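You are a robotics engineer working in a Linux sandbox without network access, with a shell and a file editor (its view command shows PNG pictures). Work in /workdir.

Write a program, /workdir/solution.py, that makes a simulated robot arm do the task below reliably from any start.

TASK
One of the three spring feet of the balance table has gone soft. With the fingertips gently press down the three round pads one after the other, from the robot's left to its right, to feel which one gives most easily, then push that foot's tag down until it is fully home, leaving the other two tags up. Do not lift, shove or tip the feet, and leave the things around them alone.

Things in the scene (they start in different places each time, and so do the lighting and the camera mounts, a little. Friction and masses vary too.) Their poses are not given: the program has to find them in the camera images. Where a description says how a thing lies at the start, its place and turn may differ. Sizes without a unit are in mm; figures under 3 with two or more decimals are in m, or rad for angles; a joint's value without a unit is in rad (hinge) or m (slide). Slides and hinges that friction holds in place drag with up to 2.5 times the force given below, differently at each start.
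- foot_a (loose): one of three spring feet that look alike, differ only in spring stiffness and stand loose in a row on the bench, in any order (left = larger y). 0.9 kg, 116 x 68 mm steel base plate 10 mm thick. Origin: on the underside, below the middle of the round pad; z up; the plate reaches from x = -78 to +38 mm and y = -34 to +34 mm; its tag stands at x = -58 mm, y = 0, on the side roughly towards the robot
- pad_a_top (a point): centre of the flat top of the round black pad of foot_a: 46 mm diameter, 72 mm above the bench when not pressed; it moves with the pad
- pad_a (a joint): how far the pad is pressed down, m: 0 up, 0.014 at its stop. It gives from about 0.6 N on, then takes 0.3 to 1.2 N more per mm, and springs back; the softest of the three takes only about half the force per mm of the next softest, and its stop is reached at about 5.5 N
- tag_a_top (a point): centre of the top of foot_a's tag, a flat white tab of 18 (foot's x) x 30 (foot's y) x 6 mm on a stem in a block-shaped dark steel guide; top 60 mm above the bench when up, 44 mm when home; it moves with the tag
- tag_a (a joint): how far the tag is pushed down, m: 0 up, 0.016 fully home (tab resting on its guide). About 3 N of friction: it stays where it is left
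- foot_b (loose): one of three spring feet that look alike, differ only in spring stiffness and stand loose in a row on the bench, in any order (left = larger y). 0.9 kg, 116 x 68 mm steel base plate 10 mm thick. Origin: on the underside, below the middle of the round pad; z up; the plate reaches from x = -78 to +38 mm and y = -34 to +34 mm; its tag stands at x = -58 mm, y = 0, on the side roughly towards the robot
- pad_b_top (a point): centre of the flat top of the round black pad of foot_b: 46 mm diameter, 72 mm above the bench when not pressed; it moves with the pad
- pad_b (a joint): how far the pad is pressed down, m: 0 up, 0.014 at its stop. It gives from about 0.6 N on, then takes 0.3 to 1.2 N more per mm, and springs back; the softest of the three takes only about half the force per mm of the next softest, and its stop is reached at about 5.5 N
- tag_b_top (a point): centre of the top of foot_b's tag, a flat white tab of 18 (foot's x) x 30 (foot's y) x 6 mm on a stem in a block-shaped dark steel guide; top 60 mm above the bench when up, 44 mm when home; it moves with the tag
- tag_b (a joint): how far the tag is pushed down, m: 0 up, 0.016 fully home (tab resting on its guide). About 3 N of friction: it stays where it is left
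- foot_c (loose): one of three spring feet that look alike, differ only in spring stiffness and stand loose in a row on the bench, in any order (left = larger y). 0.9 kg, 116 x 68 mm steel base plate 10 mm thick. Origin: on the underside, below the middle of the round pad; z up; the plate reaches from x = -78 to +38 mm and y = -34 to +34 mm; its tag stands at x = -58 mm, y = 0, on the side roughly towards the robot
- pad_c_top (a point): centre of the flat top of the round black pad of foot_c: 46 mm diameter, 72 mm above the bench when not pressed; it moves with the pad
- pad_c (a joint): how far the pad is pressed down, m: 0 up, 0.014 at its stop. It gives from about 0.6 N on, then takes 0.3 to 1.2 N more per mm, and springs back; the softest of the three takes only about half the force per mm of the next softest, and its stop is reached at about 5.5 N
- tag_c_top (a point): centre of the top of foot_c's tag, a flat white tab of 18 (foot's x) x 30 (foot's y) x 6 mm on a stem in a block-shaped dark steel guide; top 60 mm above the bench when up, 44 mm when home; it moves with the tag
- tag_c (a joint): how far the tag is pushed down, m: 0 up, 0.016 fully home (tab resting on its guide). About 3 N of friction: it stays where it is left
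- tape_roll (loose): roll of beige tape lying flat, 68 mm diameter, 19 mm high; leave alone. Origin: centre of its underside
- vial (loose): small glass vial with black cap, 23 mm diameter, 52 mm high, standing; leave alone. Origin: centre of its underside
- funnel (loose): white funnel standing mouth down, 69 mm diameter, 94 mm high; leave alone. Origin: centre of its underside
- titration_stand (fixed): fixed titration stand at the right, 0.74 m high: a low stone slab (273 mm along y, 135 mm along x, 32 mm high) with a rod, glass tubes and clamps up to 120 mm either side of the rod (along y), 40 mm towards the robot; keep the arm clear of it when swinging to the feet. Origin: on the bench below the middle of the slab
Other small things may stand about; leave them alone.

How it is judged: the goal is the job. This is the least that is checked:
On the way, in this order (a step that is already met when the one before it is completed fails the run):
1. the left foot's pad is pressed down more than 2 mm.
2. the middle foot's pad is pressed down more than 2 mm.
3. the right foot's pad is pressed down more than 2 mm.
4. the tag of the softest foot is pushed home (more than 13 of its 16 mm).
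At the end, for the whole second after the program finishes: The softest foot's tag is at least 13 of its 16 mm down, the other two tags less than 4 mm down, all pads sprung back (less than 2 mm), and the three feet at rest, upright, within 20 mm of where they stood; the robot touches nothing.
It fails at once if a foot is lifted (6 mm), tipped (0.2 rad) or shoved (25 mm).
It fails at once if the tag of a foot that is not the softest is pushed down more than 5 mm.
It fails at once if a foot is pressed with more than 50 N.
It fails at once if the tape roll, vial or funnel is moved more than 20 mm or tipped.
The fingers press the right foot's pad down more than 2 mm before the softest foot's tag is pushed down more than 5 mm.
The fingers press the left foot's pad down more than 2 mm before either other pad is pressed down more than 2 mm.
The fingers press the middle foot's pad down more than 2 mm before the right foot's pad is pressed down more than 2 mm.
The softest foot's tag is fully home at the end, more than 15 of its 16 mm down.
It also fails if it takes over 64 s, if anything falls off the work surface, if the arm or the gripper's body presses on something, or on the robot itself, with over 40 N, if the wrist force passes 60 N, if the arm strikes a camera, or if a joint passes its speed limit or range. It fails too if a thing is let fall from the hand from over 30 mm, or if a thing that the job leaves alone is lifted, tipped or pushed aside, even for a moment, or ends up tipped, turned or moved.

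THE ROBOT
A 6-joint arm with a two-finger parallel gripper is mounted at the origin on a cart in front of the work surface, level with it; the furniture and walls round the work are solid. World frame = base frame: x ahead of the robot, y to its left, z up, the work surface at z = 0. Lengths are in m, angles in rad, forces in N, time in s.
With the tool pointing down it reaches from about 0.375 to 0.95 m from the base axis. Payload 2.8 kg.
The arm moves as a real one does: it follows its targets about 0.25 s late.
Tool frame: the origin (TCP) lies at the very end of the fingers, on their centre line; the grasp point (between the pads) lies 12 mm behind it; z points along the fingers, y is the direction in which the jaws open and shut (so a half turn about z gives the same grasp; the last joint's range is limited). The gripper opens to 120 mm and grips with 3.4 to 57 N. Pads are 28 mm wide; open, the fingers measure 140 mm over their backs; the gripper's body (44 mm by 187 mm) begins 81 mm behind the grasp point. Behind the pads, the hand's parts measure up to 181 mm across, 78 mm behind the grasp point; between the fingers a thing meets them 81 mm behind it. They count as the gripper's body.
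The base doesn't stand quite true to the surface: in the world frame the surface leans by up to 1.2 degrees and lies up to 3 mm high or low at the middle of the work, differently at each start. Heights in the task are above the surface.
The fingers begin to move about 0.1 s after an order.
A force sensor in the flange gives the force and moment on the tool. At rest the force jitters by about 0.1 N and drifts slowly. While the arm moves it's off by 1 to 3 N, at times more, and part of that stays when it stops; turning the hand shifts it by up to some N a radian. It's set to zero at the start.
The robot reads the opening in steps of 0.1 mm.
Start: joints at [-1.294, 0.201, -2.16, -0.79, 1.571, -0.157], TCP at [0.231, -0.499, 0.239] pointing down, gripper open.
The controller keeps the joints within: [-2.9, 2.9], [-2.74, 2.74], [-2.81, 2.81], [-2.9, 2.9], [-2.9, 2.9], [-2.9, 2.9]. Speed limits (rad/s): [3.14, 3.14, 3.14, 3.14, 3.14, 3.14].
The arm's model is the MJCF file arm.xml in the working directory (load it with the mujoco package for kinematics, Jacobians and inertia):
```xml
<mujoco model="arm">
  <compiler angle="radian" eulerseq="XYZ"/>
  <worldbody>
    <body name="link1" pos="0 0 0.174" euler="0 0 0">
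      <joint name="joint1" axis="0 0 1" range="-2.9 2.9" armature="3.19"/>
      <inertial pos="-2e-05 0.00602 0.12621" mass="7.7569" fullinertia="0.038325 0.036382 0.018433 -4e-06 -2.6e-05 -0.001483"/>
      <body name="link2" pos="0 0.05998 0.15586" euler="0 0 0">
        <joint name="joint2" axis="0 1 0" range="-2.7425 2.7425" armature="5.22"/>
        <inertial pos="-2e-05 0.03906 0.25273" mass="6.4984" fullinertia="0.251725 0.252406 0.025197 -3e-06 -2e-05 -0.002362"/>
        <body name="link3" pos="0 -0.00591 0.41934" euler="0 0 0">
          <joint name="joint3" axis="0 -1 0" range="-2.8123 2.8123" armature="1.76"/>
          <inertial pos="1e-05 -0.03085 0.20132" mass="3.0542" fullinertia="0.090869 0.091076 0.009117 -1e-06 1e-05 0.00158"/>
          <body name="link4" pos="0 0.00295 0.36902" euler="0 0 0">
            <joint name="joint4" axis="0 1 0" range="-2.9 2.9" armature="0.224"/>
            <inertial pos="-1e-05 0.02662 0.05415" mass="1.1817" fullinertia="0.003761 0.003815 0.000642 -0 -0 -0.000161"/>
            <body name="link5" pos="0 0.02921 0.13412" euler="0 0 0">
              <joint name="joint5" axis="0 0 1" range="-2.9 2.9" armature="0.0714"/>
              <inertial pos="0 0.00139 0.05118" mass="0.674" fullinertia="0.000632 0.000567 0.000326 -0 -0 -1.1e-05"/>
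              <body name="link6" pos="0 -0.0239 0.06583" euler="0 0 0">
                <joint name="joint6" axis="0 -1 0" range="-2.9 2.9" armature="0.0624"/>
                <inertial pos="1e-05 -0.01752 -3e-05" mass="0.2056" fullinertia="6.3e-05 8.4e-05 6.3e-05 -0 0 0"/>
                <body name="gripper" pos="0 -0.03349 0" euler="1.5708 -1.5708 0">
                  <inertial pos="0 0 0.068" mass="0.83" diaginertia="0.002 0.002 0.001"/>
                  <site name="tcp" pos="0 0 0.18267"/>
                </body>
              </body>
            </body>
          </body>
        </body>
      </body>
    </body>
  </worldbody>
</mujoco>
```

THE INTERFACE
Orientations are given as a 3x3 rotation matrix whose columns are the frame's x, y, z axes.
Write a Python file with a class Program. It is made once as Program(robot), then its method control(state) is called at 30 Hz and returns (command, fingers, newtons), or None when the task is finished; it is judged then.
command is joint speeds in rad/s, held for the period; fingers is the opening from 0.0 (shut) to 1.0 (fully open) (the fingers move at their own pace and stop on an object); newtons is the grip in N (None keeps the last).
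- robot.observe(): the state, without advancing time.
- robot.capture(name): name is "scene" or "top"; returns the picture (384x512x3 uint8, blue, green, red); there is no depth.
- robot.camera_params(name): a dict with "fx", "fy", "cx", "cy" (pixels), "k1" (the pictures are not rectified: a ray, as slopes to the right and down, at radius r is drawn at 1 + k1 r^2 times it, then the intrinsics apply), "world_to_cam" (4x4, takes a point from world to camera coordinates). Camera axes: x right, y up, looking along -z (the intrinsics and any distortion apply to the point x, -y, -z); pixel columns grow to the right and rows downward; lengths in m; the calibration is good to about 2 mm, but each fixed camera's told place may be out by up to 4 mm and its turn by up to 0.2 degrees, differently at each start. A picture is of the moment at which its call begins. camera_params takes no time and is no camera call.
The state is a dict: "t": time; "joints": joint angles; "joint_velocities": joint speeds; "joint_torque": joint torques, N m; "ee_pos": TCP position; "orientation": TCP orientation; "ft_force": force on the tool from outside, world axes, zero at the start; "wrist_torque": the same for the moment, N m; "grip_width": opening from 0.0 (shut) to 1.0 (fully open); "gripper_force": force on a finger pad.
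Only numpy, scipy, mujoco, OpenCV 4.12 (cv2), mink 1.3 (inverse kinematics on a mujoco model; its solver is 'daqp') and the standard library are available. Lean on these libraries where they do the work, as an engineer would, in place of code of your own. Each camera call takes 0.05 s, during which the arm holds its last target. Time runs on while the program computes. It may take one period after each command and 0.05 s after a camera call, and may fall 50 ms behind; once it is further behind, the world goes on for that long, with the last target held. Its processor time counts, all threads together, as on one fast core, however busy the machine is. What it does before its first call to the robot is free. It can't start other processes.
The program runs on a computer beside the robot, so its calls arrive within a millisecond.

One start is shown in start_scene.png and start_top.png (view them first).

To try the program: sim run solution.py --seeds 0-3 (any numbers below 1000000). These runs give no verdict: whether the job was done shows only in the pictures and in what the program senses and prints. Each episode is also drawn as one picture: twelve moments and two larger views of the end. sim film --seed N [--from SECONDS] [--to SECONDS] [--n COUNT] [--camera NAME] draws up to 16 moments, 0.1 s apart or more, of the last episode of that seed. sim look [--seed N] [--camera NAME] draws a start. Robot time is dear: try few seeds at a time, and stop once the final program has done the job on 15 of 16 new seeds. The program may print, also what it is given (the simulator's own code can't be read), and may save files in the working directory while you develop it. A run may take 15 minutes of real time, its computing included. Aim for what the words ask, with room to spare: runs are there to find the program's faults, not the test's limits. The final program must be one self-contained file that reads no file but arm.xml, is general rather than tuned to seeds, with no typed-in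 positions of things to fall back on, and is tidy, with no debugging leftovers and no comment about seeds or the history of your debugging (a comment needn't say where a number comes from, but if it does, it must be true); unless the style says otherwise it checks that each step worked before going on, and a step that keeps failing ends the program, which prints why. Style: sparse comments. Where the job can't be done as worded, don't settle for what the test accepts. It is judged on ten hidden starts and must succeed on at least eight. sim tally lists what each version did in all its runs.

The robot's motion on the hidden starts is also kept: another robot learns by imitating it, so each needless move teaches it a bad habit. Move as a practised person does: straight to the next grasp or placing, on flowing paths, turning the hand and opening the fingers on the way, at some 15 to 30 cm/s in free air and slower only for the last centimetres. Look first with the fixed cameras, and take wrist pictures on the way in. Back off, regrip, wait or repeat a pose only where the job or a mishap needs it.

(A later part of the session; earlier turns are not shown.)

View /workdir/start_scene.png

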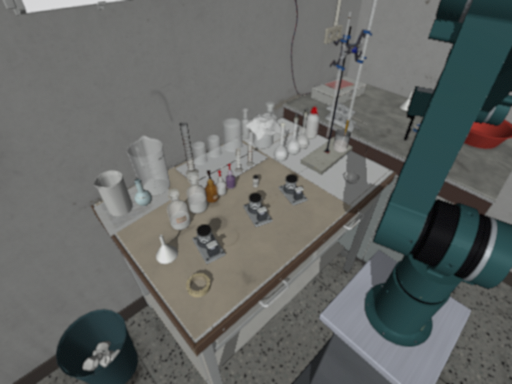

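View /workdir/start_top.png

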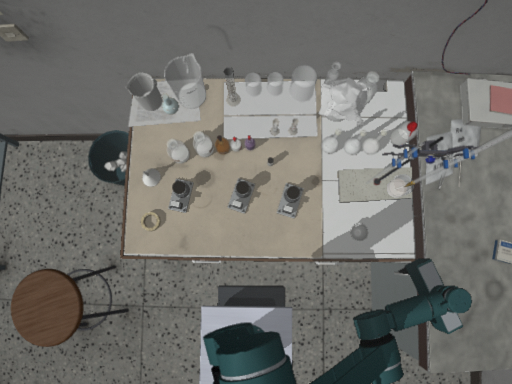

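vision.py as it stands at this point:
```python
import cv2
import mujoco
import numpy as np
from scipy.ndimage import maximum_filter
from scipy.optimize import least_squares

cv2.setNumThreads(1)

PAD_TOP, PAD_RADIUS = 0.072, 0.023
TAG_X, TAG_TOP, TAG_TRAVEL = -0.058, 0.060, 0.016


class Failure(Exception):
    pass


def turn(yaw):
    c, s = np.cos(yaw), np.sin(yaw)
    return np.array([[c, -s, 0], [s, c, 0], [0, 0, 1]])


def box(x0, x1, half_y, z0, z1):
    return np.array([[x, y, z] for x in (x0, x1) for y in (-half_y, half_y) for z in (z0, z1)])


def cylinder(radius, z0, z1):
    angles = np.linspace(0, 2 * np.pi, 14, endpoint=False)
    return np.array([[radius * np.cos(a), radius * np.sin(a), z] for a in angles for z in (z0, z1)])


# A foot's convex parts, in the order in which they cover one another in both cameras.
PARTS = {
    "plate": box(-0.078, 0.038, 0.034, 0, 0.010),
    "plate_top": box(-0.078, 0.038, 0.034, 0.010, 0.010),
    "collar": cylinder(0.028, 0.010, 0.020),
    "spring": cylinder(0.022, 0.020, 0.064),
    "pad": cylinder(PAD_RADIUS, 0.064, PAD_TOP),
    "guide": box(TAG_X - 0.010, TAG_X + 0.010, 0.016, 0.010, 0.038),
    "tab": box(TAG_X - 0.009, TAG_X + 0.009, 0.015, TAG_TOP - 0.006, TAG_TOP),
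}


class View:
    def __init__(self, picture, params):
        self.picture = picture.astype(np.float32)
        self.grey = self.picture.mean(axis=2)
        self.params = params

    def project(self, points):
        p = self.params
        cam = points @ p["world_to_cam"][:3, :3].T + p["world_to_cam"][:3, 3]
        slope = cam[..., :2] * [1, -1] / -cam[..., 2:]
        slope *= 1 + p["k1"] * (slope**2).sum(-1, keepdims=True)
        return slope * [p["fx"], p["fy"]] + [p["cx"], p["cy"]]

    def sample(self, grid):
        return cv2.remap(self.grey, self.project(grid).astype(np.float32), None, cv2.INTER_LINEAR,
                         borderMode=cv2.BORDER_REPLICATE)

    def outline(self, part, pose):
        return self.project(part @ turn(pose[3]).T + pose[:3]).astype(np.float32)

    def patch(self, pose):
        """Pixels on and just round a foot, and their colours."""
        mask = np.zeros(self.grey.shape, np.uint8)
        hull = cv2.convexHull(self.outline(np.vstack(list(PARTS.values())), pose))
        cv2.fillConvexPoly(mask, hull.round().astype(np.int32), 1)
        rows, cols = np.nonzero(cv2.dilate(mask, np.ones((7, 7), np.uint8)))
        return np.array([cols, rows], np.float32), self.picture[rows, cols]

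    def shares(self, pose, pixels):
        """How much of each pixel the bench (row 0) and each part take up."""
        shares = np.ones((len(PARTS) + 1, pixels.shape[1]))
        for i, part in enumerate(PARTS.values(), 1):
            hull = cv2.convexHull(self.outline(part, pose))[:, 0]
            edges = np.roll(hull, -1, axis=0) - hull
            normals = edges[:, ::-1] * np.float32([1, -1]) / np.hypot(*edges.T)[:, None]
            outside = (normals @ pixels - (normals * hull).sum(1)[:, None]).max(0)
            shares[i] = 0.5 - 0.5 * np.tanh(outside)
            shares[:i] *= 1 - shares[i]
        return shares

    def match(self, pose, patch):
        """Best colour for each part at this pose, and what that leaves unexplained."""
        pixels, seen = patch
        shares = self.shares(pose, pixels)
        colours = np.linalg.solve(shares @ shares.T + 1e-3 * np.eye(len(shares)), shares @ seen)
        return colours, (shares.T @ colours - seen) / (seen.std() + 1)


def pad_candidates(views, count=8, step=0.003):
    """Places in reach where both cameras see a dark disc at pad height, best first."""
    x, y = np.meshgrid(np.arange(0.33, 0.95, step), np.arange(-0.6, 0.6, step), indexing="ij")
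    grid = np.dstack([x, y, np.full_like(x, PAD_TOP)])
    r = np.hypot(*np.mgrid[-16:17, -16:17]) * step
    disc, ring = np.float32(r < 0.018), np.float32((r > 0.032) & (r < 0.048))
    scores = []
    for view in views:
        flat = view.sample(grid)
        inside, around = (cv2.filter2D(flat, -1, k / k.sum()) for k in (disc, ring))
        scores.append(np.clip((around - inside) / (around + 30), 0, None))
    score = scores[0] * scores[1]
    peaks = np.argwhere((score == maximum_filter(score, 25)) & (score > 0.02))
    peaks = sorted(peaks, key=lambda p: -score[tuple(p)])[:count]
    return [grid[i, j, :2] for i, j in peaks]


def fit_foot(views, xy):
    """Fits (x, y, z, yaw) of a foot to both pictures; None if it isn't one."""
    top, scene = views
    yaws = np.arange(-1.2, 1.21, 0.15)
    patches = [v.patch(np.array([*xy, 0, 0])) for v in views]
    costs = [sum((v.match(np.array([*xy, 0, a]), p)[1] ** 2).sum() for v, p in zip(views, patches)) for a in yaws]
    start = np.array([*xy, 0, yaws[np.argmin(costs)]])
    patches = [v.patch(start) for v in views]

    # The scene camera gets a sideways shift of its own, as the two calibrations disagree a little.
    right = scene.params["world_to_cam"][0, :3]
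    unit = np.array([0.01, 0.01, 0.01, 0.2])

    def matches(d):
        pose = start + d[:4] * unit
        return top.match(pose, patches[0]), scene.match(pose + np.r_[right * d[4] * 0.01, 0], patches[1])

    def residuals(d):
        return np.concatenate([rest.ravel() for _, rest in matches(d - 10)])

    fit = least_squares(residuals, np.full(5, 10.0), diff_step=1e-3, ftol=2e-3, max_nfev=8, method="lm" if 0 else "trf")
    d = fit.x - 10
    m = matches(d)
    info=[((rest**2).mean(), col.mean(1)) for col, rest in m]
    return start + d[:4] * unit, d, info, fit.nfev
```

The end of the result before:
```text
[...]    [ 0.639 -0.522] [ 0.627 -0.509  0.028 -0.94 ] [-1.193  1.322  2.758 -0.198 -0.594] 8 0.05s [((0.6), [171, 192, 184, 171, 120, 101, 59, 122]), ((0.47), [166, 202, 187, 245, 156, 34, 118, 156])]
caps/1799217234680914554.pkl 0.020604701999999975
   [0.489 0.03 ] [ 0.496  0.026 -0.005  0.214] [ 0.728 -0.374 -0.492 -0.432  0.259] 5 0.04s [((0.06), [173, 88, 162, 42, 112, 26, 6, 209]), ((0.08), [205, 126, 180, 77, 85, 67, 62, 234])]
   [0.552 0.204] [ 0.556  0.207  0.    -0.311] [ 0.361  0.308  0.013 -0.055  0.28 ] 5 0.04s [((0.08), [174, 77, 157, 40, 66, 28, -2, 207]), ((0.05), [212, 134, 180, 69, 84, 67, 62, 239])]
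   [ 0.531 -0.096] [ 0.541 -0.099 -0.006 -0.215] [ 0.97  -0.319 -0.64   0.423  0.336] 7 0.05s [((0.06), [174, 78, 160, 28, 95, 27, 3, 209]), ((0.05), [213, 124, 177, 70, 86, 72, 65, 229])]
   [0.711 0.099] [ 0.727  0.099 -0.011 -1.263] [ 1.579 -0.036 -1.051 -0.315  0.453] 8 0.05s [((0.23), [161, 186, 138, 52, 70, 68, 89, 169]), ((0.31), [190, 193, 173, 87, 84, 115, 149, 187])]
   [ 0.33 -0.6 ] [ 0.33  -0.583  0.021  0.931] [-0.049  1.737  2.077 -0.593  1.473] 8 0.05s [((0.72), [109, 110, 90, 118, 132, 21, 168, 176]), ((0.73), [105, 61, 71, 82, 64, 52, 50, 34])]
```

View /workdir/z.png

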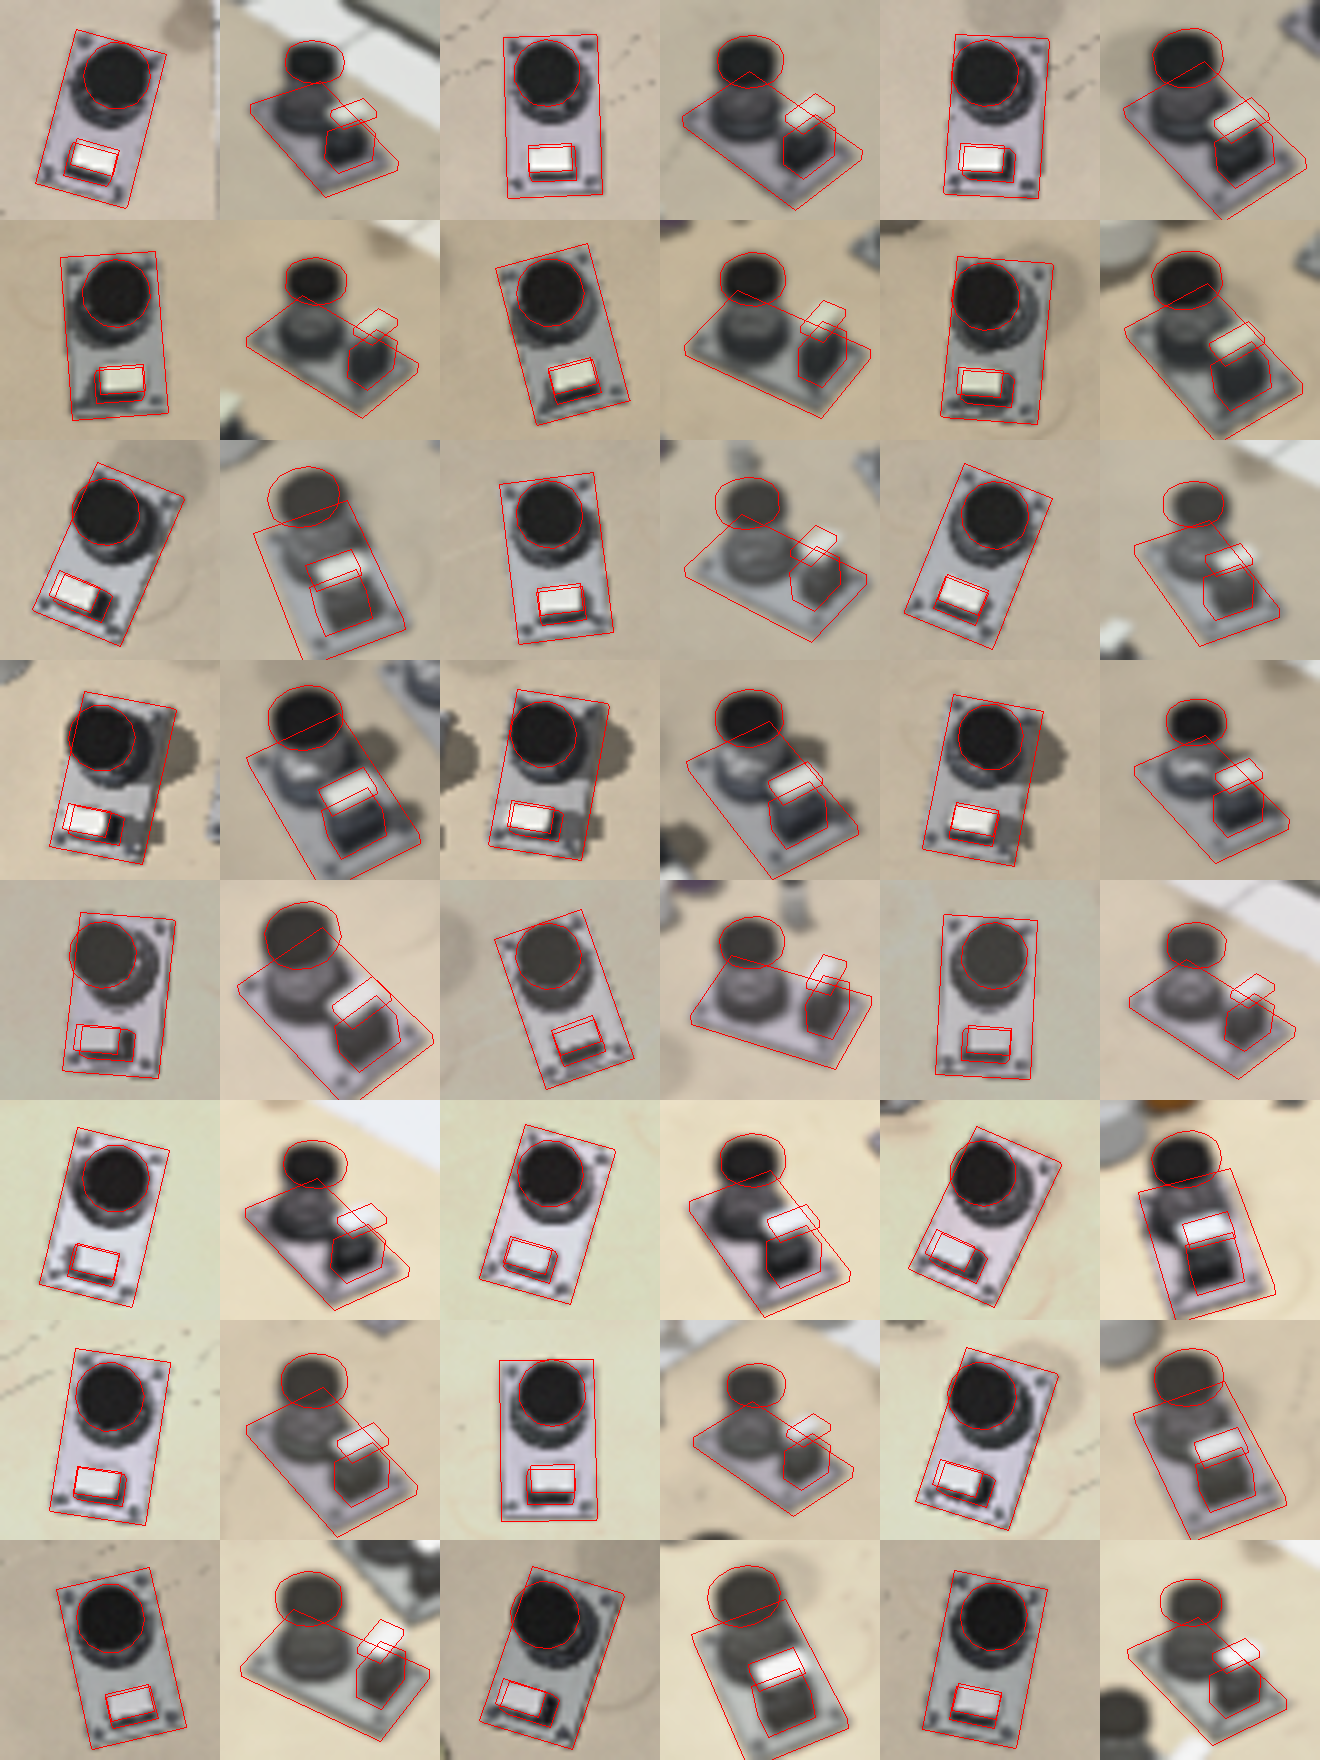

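```bash
cd /workdir; python - <<'E'
s=open('vision.py').read()
s=s[:s.index('def fit_foot')]
s=s.replace("import cv2\nimport mujoco\n","import cv2\nimport mink\nimport mujoco\n").replace("from scipy.optimize import least_squares\n","from scipy.optimize import least_squares\nfrom scipy.spatial.transform import Rotation\n")
s+='''def fit_foot(views, xy):
    """Fits a foot's (x, y, z, yaw) to both pictures. Returns (misfit, pose), or None if it is no foot."""
    top, scene = views
    yaws = np.arange(-1.2, 1.21, 0.15)
    patches = [v.patch(np.array([*xy, 0, 0])) for v in views]
    costs = [sum((v.match(np.array([*xy, 0, a]), p)[1] ** 2).sum() for v, p in zip(views, patches)) for a in yaws]
    start = np.array([*xy, 0, yaws[np.argmin(costs)]])
    patches = [v.patch(start) for v in views]

    # The fifth unknown is how far the two calibrations disagree; each camera is given half of it.
    sideways = np.r_[scene.params["world_to_cam"][0, :3], 0] * 0.005
    unit, origin = np.array([0.01, 0.01, 0.01, 0.2]), np.full(5, 10.0)

    def matches(x):
        d = x - origin
        pose = start + d[:4] * unit
        return top.match(pose - sideways * d[4], patches[0]), scene.match(pose + sideways * d[4], patches[1])

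    fit = least_squares(lambda x: np.concatenate([rest.ravel() for _, rest in matches(x)]), origin,
                        diff_step=1e-3, ftol=2e-3, max_nfev=10)
    for colours, _ in matches(fit.x):
        shade = dict(zip(["bench", *PARTS], colours.mean(1)))
        if shade["pad"] > 0.7 * shade["bench"] or shade["tab"] - shade["guide"] < 0.35 * shade["bench"]:
            return None
    return np.mean(fit.fun**2), start + (fit.x - origin)[:4] * unit


def find_feet(views):
    """Poses of the three feet from left to right, or None."""
    fits = [fit for xy in pad_candidates(views) if (fit := fit_foot(views, xy)) and fit[0] < 0.35]
    if len(fits) < 3:
        return None
    poses = [pose for _, pose in sorted(fits, key=lambda fit: fit[0])[:3]]
    return sorted(poses, key=lambda pose: -pose[1])
'''
s=s.replace("count=8","count=6")
open('vis_part.py','w').write(s)
E
cat > exp_part.py <<'E'


DT = 1 / 30

def hand(yaw):
    return turn(yaw) @ np.diag([1.0, -1, -1])

class Program:
    def __init__(self, robot):
        self.robot = robot
        self.config = mink.Configuration(mujoco.MjModel.from_xml_path("arm.xml"))
        self.task = mink.FrameTask("tcp", "site", 1.0, 0.3)
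        self.steps = self.job()
        self.log=[]; self.tag=''
    def control(self, state):
        self.state = state
        v=next(self.steps,None)
        self.log.append((dict(state),self.pos.copy(),self.tag))
        if v is None:
            import pickle,time
            pickle.dump((self.log,self.feet),open(f'logs/{time.time_ns()}.pkl','wb')); return None
        return v,0.0,20
    def step(self,pos,yaw):
        self.pos,self.yaw=np.array(pos),yaw
        self.task.set_target(mink.SE3.from_rotation_and_translation(mink.SO3.from_matrix(hand(yaw)),self.pos))
        v=mink.solve_ik(self.config,[self.task],DT,'daqp',1e-6)
        v=v/max(1,abs(v).max()/2)
        self.config.integrate_inplace(v,DT)
        return v
    def curve(self,pts,yaw,speed,v0=0,v1=0,acc=0.6):
        from scipy.interpolate import BPoly
        P=BPoly(np.array([self.pos,*pts])[:,None],[0,1])(np.linspace(0,1,200))
        s=np.r_[0,np.cumsum(np.linalg.norm(np.diff(P,axis=0),axis=1))]
        v=np.minimum(speed,np.sqrt(np.minimum(v0**2+2*acc*s,v1**2+2*acc*(s[-1]-s))))
        t=np.r_[0,np.cumsum(2*np.diff(s)/(v[1:]+v[:-1]))]
        n=int(np.ceil(t[-1]/DT)); y0=self.yaw
        for k in range(1,n+1):
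            u=k/n
            yield self.step([np.interp(u*t[-1],t,c) for c in P.T],y0+(yaw-y0)*u*u*(3-2*u))
    def job(self):
        self.feet=feet=find_feet([View(self.robot.capture(n),self.robot.camera_params(n)) for n in ('top','scene')])
        print(np.round(feet,4))
        st=self.robot.observe()
        self.config.update(st['joints']); self.pos=st['ee_pos'].copy(); R=st['orientation']; self.yaw=np.arctan2(R[1,0],R[0,0])
        up=np.array([0,0,1.])
        for i,f in enumerate(feet):
            p=np.r_[f[:2],np.clip(f[2],-.006,.006)+PAD_TOP+0.022]
            self.tag='move'
            V=0.015
            yield from self.curve([p+up*.13,p] if i==0 else [self.pos+up*.06,p+up*.05,p],0,.27,0,V)
            self.tag=f'down{i}'; F=[];zc=None
            while self.pos[2]>0.05:
                yield self.step(self.pos-up*V*DT,0)
                F.append(self.state['ft_force'][2])
                if len(F)>20 and zc is None and F[-1]-np.median(F[14:20])>2.0: zc=self.state['ee_pos'][2]
                if zc and self.pos[2]<zc-0.007: break
            self.tag='hold'
            for _ in range(25): yield self.step(self.pos,0)
            self.tag='up'
            for _ in range(30): yield self.step(self.pos+up*V*DT,0)
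        yield from self.curve([self.pos+up*.05],0,.2)
        for _ in range(15): yield self.step(self.pos,0)
E
mkdir -p logs; cat vis_part.py exp_part.py > exp.py; sim run exp.py --seeds 0,3,5
cat > plot.py <<'E'
import pickle,glob,sys,numpy as np,cv2
def panel(xs,ys,w=800,h=260,title='',ylim=None):
    im=np.full((h,w,3),255,'uint8'); cols=[(0,0,220),(0,150,0),(220,0,0),(0,0,0),(200,0,200)]
    x0=min(map(np.min,xs));x1=max(map(np.max,xs)); y0,y1=ylim or (min(map(np.min,ys)),max(map(np.max,ys)))
    X=lambda x:(40+(x-x0)/(x1-x0)*(w-50)); Y=lambda y:(h-20-(y-y0)/(y1-y0)*(h-35))
    def ticks(a,b):
        s=10**np.floor(np.log10((b-a)/6)); s*=next(m for m in (1,2,5,10) if (b-a)/(s*m)<14); return np.arange(np.ceil(a/s)*s,b,s)
    for t in ticks(x0,x1): cv2.line(im,(int(X(t)),0),(int(X(t)),h-20),(225,)*3); cv2.putText(im,'%g'%round(t,4),(int(X(t))-8,h-5),0,.4,(0,0,0))
    for t in ticks(y0,y1): cv2.line(im,(40,int(Y(t))),(w,int(Y(t))),(225,)*3); cv2.putText(im,'%g'%round(t,4),(0,int(Y(t))+4),0,.4,(0,0,0))
    for x,y,c in zip(xs,ys,cols): cv2.polylines(im,[np.c_[X(x),Y(y)].round().astype(np.int32)],False,c,1,cv2.LINE_AA)
    cv2.putText(im,title,(50,12),0,.45,(0,0,0)); return im
if __name__=='__main__':
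  rows=[]
  for f in sorted(glob.glob('logs/*'))[-int(sys.argv[1]):]:
    L,feet=pickle.load(open(f,'rb'))[:2]
    t=np.array([l[0]['t'] for l in L]);P=np.array([l[0]['ee_pos'] for l in L])*1e3;F=np.array([l[0]['ft_force'] for l in L]);T=np.array([l[1] for l in L])*1e3
    tg=np.array([l[2] for l in L])
    m=[tg==f'down{i}' for i in range(3)]; m=[np.arange(np.where(a)[0][0],min(len(t),np.where(a)[0][-1]+int(sys.argv[2]))) for a in m]
    rows.append(np.vstack([np.hstack([panel([t]*3,F.T,1100,title='F'),panel([P[a,2] for a in m],[F[a,2] for a in m],600,title='Fz vs z')]),
      np.hstack([panel([t]*2,[P[:,2],T[:,2]],1100,title='z',ylim=(35,125)),panel([t]*3,(P-T).T,600,title='err',ylim=(-12,12))])]))
  cv2.imwrite('z.png',np.vstack(rows))
E
python plot.py 3 65
```

View /workdir/z.png

```text
seed 0: ran (19.04 s, 0.41 s of it while the program computed)
  peaks (forces smoothed over 0.04 s; joint_speed as a share of its limit): {'wrist_N': 6.17, 'joint_speed': 0.2}
  printed:
    [[ 0.5671  0.1839 -0.001  -0.3818]
     [ 0.5665  0.0226 -0.0036  0.1315]
     [ 0.549  -0.1257 -0.0051 -0.384 ]]
seed 3: ran (20.34 s, 0.38 s of it while the program computed)
  peaks (forces smoothed over 0.04 s; joint_speed as a share of its limit): {'wrist_N': 7.67, 'joint_speed': 0.2}
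  printed:
    [[ 0.543   0.1683 -0.0033 -0.0581]
     [ 0.534   0.0312 -0.0041  0.0251]
     [ 0.5541 -0.1914 -0.0054 -0.284 ]]
seed 5: ran (21.26 s, 0.42 s of it while the program computed)
  peaks (forces smoothed over 0.04 s; joint_speed as a share of its limit): {'wrist_N': 7.9, 'joint_speed': 0.2}
  printed:
    [[ 0.6008  0.1733  0.0055 -0.4324]
     [ 0.5229  0.0211  0.0031 -0.298 ]
     [ 0.478  -0.1303  0.0014 -0.2622]]
seed 0 drawn, picture: /workdir/pics/film_11_0.png
seed 3 drawn, picture: /workdir/pics/film_11_3.png
seed 5 drawn, picture: /workdir/pics/film_11_5.png
3 run
```

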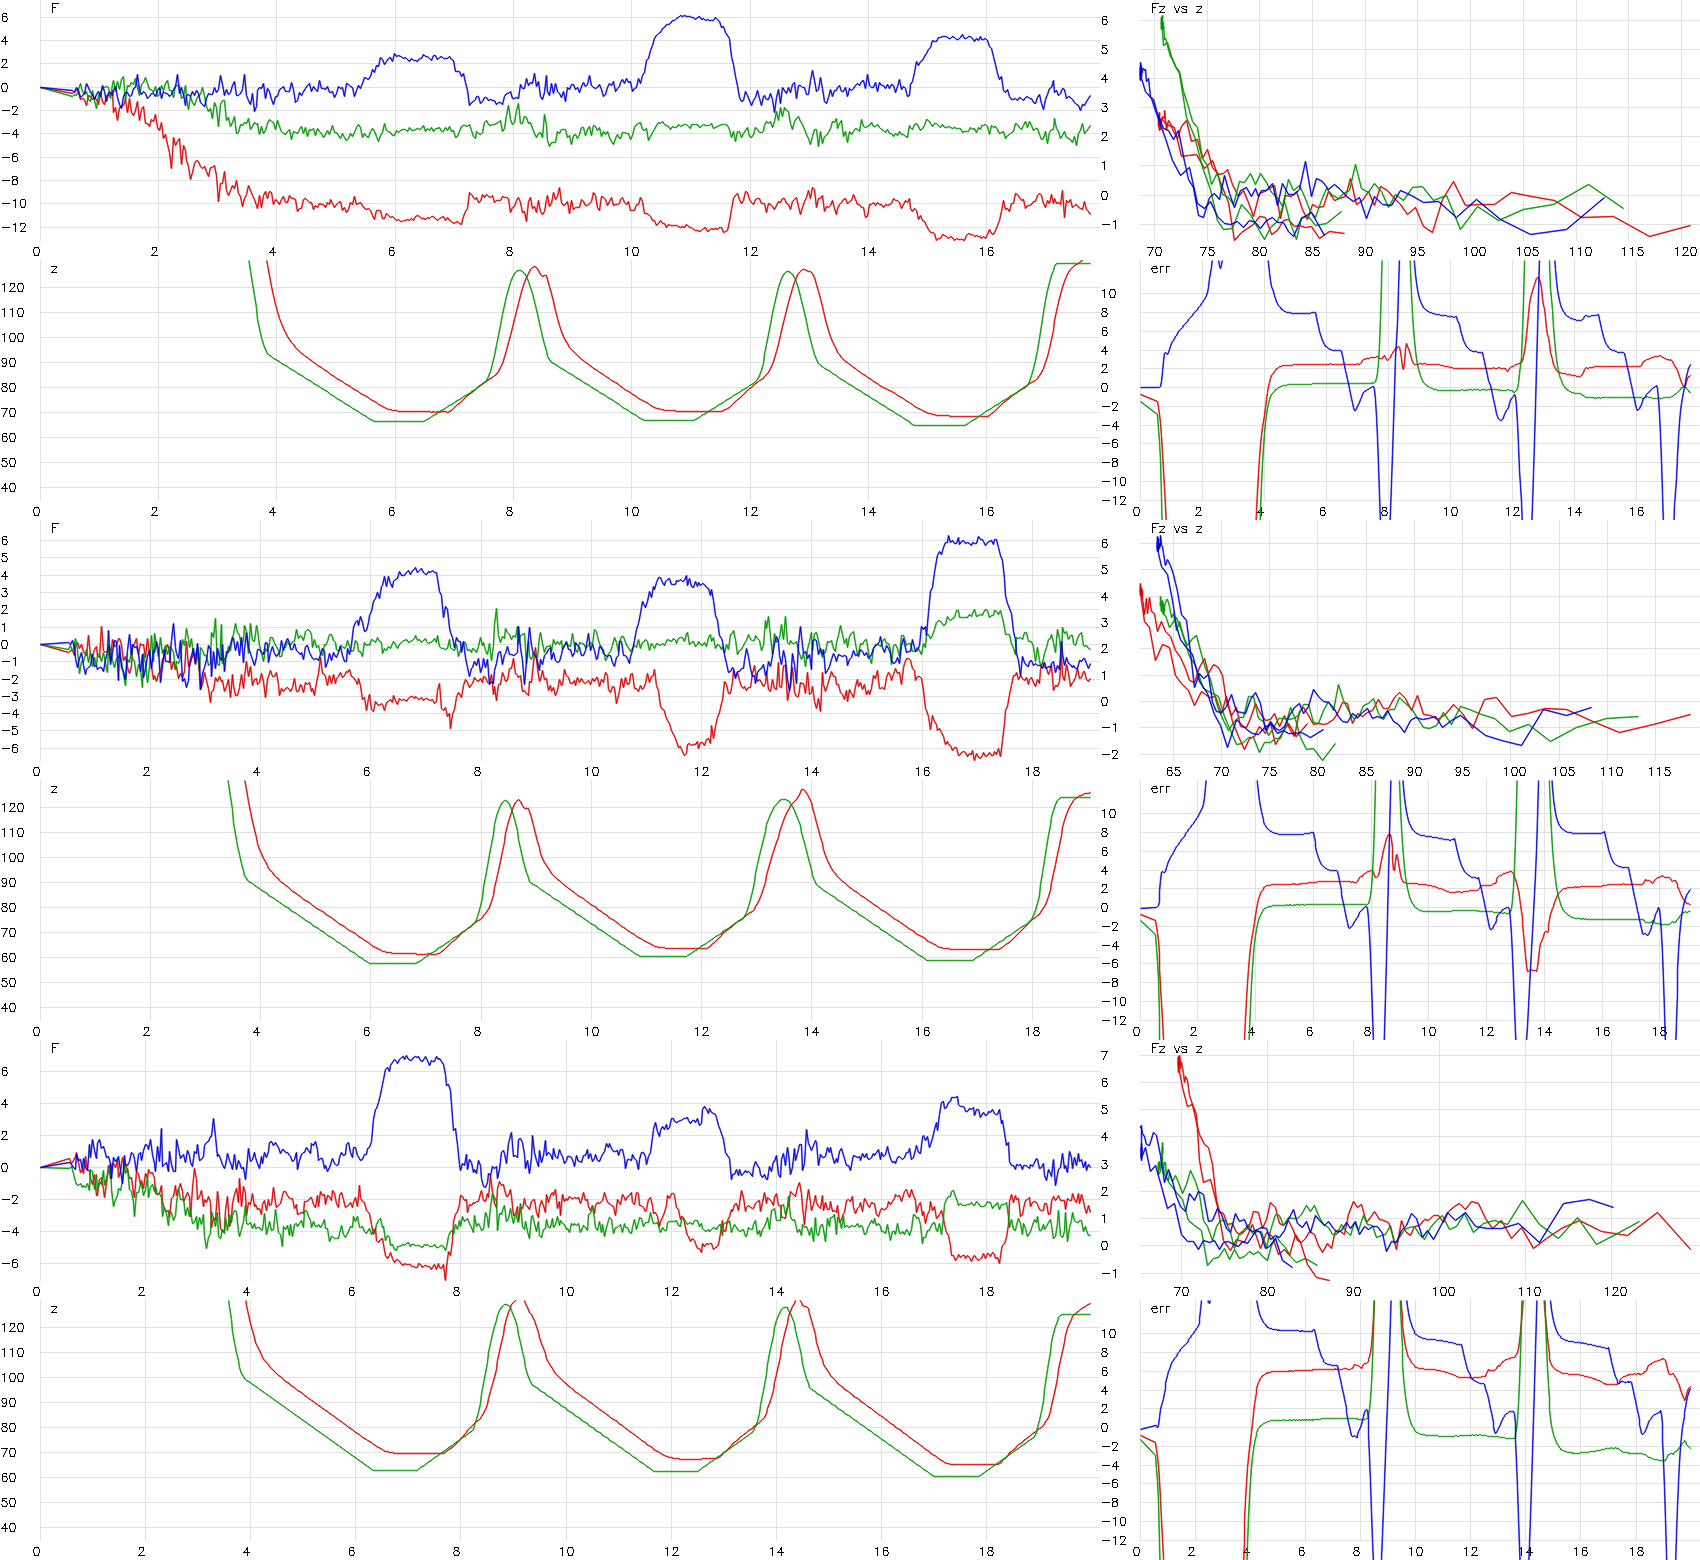

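```bash
cd /workdir; cat > an.py <<'E'
import pickle,glob,numpy as np
np.set_printoptions(precision=2,suppress=True,linewidth=200)
for f in sorted(glob.glob('logs/*'))[:3]:
    L,feet=pickle.load(open(f,'rb'))
    t=np.array([l[0]['t'] for l in L]);P=np.array([l[0]['ee_pos'] for l in L])*1e3;F=np.array([l[0]['ft_force'] for l in L])[:,2];T=np.array([l[1] for l in L])*1e3
    tg=np.array([l[2] for l in L]); print('start',P[0],T[0],t[:3], P[1])
    for i in range(3):
        a=np.where(tg==f'down{i}')[0]; fr=a[10:-14]; x=F[fr]-F[fr].mean()
        print(i,'free mean %.2f sd %.2f'%(F[fr].mean(),x.std()),'ac',np.array([x[k:]@x[:-k]/(x@x) for k in (1,2,3,5,8)]))
        dn=np.arange(a[8],a[-1]+25); up=np.arange(a[-1]+36,a[-1]+62)
        for nm,ix in (('dn',dn),('up',up)):
            best=[]
            for zc in np.arange(60,90,.1):
                d=np.clip(zc-P[ix,2],0,None); A=np.c_[np.ones(len(ix)),d]; y=F[ix]-.6*np.clip(d/.3,0,1)
                c=np.linalg.lstsq(A,y)[0]; best.append((np.std(y-A@c),zc,*c))
            print('   ',nm,np.array(min(best)),'vis',feet[i][2]*1e3+72,'min z',P[dn,2].min())
        if i==0: e=a[-1]; print(F[e-2:e+45]); print(P[e-2:e+45,2])
E
python an.py
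```

View /workdir/pics/film_11_3.png

```text
start [ 230.72 -497.4   234.85] [ 231.46 -495.98  234.84] [0.   0.54 0.57] [ 230.76 -497.42  234.88]
0 free mean -0.20 sd 0.43 ac [ 0.22 -0.01  0.   -0.13 -0.06]
    dn [ 0.34 78.   -0.18  0.29] vis 70.97724379060338 min z 70.42724286876341
    up [ 0.26 77.6  -1.02  0.43] vis 70.97724379060338 min z 70.42724286876341
[0.96 1.6  1.29 1.93 1.84 2.58 2.38 1.96 2.21 2.49 2.57 2.29 2.91 2.64 2.73 2.66 2.61 2.52 2.56 2.41 2.28 2.53 2.3  2.33 2.25 2.49 2.47 2.84 2.63 2.65 2.47 2.37 2.74 2.75 2.41 2.59 2.66 2.54 2.52
 2.49 2.66 2.44 2.35 1.36 1.38 1.41 0.93]
[75.5  75.01 74.52 74.02 73.51 73.03 72.55 72.15 71.82 71.53 71.29 71.12 70.95 70.88 70.77 70.72 70.63 70.62 70.56 70.53 70.51 70.49 70.49 70.45 70.44 70.43 70.43 70.41 70.42 70.41 70.41 70.39 70.4
 70.39 70.4  70.4  70.43 70.41 70.41 70.4  70.6  71.13 71.83 72.52 73.22 73.95 74.71]
1 free mean 0.05 sd 0.37 ac [ 0.28 -0.02 -0.13 -0.08 -0.18]
    dn [ 0.31 75.2   0.15  1.16] vis 68.37304805772663 min z 70.68223508995062
    up [ 0.31 75.7  -0.92  1.22] vis 68.37304805772663 min z 70.68223508995062
2 free mean 0.11 sd 0.38 ac [ 0.13  0.38  0.32 -0.19 -0.28]
    dn [ 0.33 73.4   0.07  0.79] vis 66.94676409453498 min z 68.68379816021667
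    up [ 0.28 74.3  -0.91  0.76] vis 66.94676409453498 min z 68.68379816021667
start [ 230.8  -497.34  234.79] [ 231.47 -495.96  234.8 ] [0.   0.51 0.54] [ 230.83 -497.35  234.82]
0 free mean -0.46 sd 0.37 ac [0.44 0.17 0.23 0.16 0.12]
    dn [ 0.39 70.7  -0.45  0.41] vis 68.66702874608106 min z 61.615369065348105
    up [ 0.5  70.8  -1.3   0.42] vis 68.66702874608106 min z 61.615369065348105
[0.83 1.27 1.68 1.96 2.49 2.7  3.04 2.69 3.37 3.44 3.98 3.36 3.93 3.57 3.32 3.65 3.79 3.82 4.23 4.   4.02 4.02 4.19 4.33 4.1  4.3  4.36 4.48 4.22 4.31 4.39 4.16 4.05 4.09 4.23 4.2  4.29 4.19 4.18
 3.87 3.07 2.83 1.58 2.2  2.07 1.01 0.7 ]
[66.69 66.18 65.67 65.18 64.69 64.19 63.74 63.33 63.01 62.71 62.49 62.31 62.17 62.07 61.97 61.91 61.85 61.79 61.78 61.72 61.7  61.68 61.67 61.64 61.62 61.64 61.62 61.61 61.6  61.59 61.57 61.58 61.57
 61.6  61.6  61.6  61.56 61.6  61.59 61.62 61.96 62.55 63.14 63.84 64.52 65.21 65.84]
1 free mean -0.43 sd 0.40 ac [ 0.51  0.16 -0.05  0.04  0.01]
    dn [ 0.36 69.8  -0.42  0.6 ] vis 67.94402622246957 min z 63.63177978563454
    up [ 0.37 70.7  -1.32  0.62] vis 67.94402622246957 min z 63.63177978563454
2 free mean -0.50 sd 0.37 ac [ 0.61  0.42  0.25 -0.06 -0.21]
    dn [ 0.39 68.9  -0.46  1.08] vis 66.58544236931226 min z 63.36113447553735
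    up [ 0.33 68.8  -1.07  1.14] vis 66.58544236931226 min z 63.36113447553735
start [ 229.85 -494.13  231.77] [ 230.67 -492.89  231.96] [0.   0.56 0.59] [ 229.93 -494.45  232.17]
0 free mean 0.84 sd 0.49 ac [ 0.72  0.52  0.45  0.15 -0.24]
    dn [ 0.4  74.6   0.84  1.12] vis 77.54983293113119 min z 69.68720331642366
    up [ 0.36 74.5   0.15  1.23] vis 77.54983293113119 min z 69.68720331642366
[1.3  1.67 3.01 3.62 3.73 4.09 4.56 5.19 5.53 6.11 6.25 6.02 6.35 6.57 6.74 6.63 6.51 6.76 6.9  6.93 6.74 7.01 6.74 6.72 6.7  6.9  6.95 6.86 6.94 6.7  6.61 6.82 6.97 6.72 6.39 6.71 6.65 6.63 6.93
 6.76 6.8  6.66 6.42 5.85 5.13 5.22 4.85]
[74.47 74.03 73.54 73.09 72.62 72.14 71.68 71.28 70.95 70.68 70.48 70.31 70.18 70.05 69.98 69.92 69.86 69.83 69.79 69.78 69.75 69.75 69.74 69.7  69.69 69.72 69.7  69.7  69.68 69.68 69.69 69.68 69.69
 69.68 69.7  69.69 69.7  69.72 69.68 69.67 69.67 69.69 69.76 70.1  70.69 71.24 71.68]
1 free mean 0.75 sd 0.35 ac [ 0.51  0.31  0.21  0.09 -0.08]
    dn [ 0.32 73.1   0.73  0.3 ] vis 75.12176279586228 min z 67.33162366019116
    up [ 0.24 72.6  -0.26  0.52] vis 75.12176279586228 min z 67.33162366019116
2 free mean 0.69 sd 0.31 ac [ 0.42  0.13 -0.17 -0.07 -0.05]
    dn [ 0.37 72.9   0.72  0.34] vis 73.44916552868482 min z 65.22201414622675
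    up [ 0.21 70.1   0.15  0.6 ] vis 73.44916552868482 min z 65.22201414622675
```

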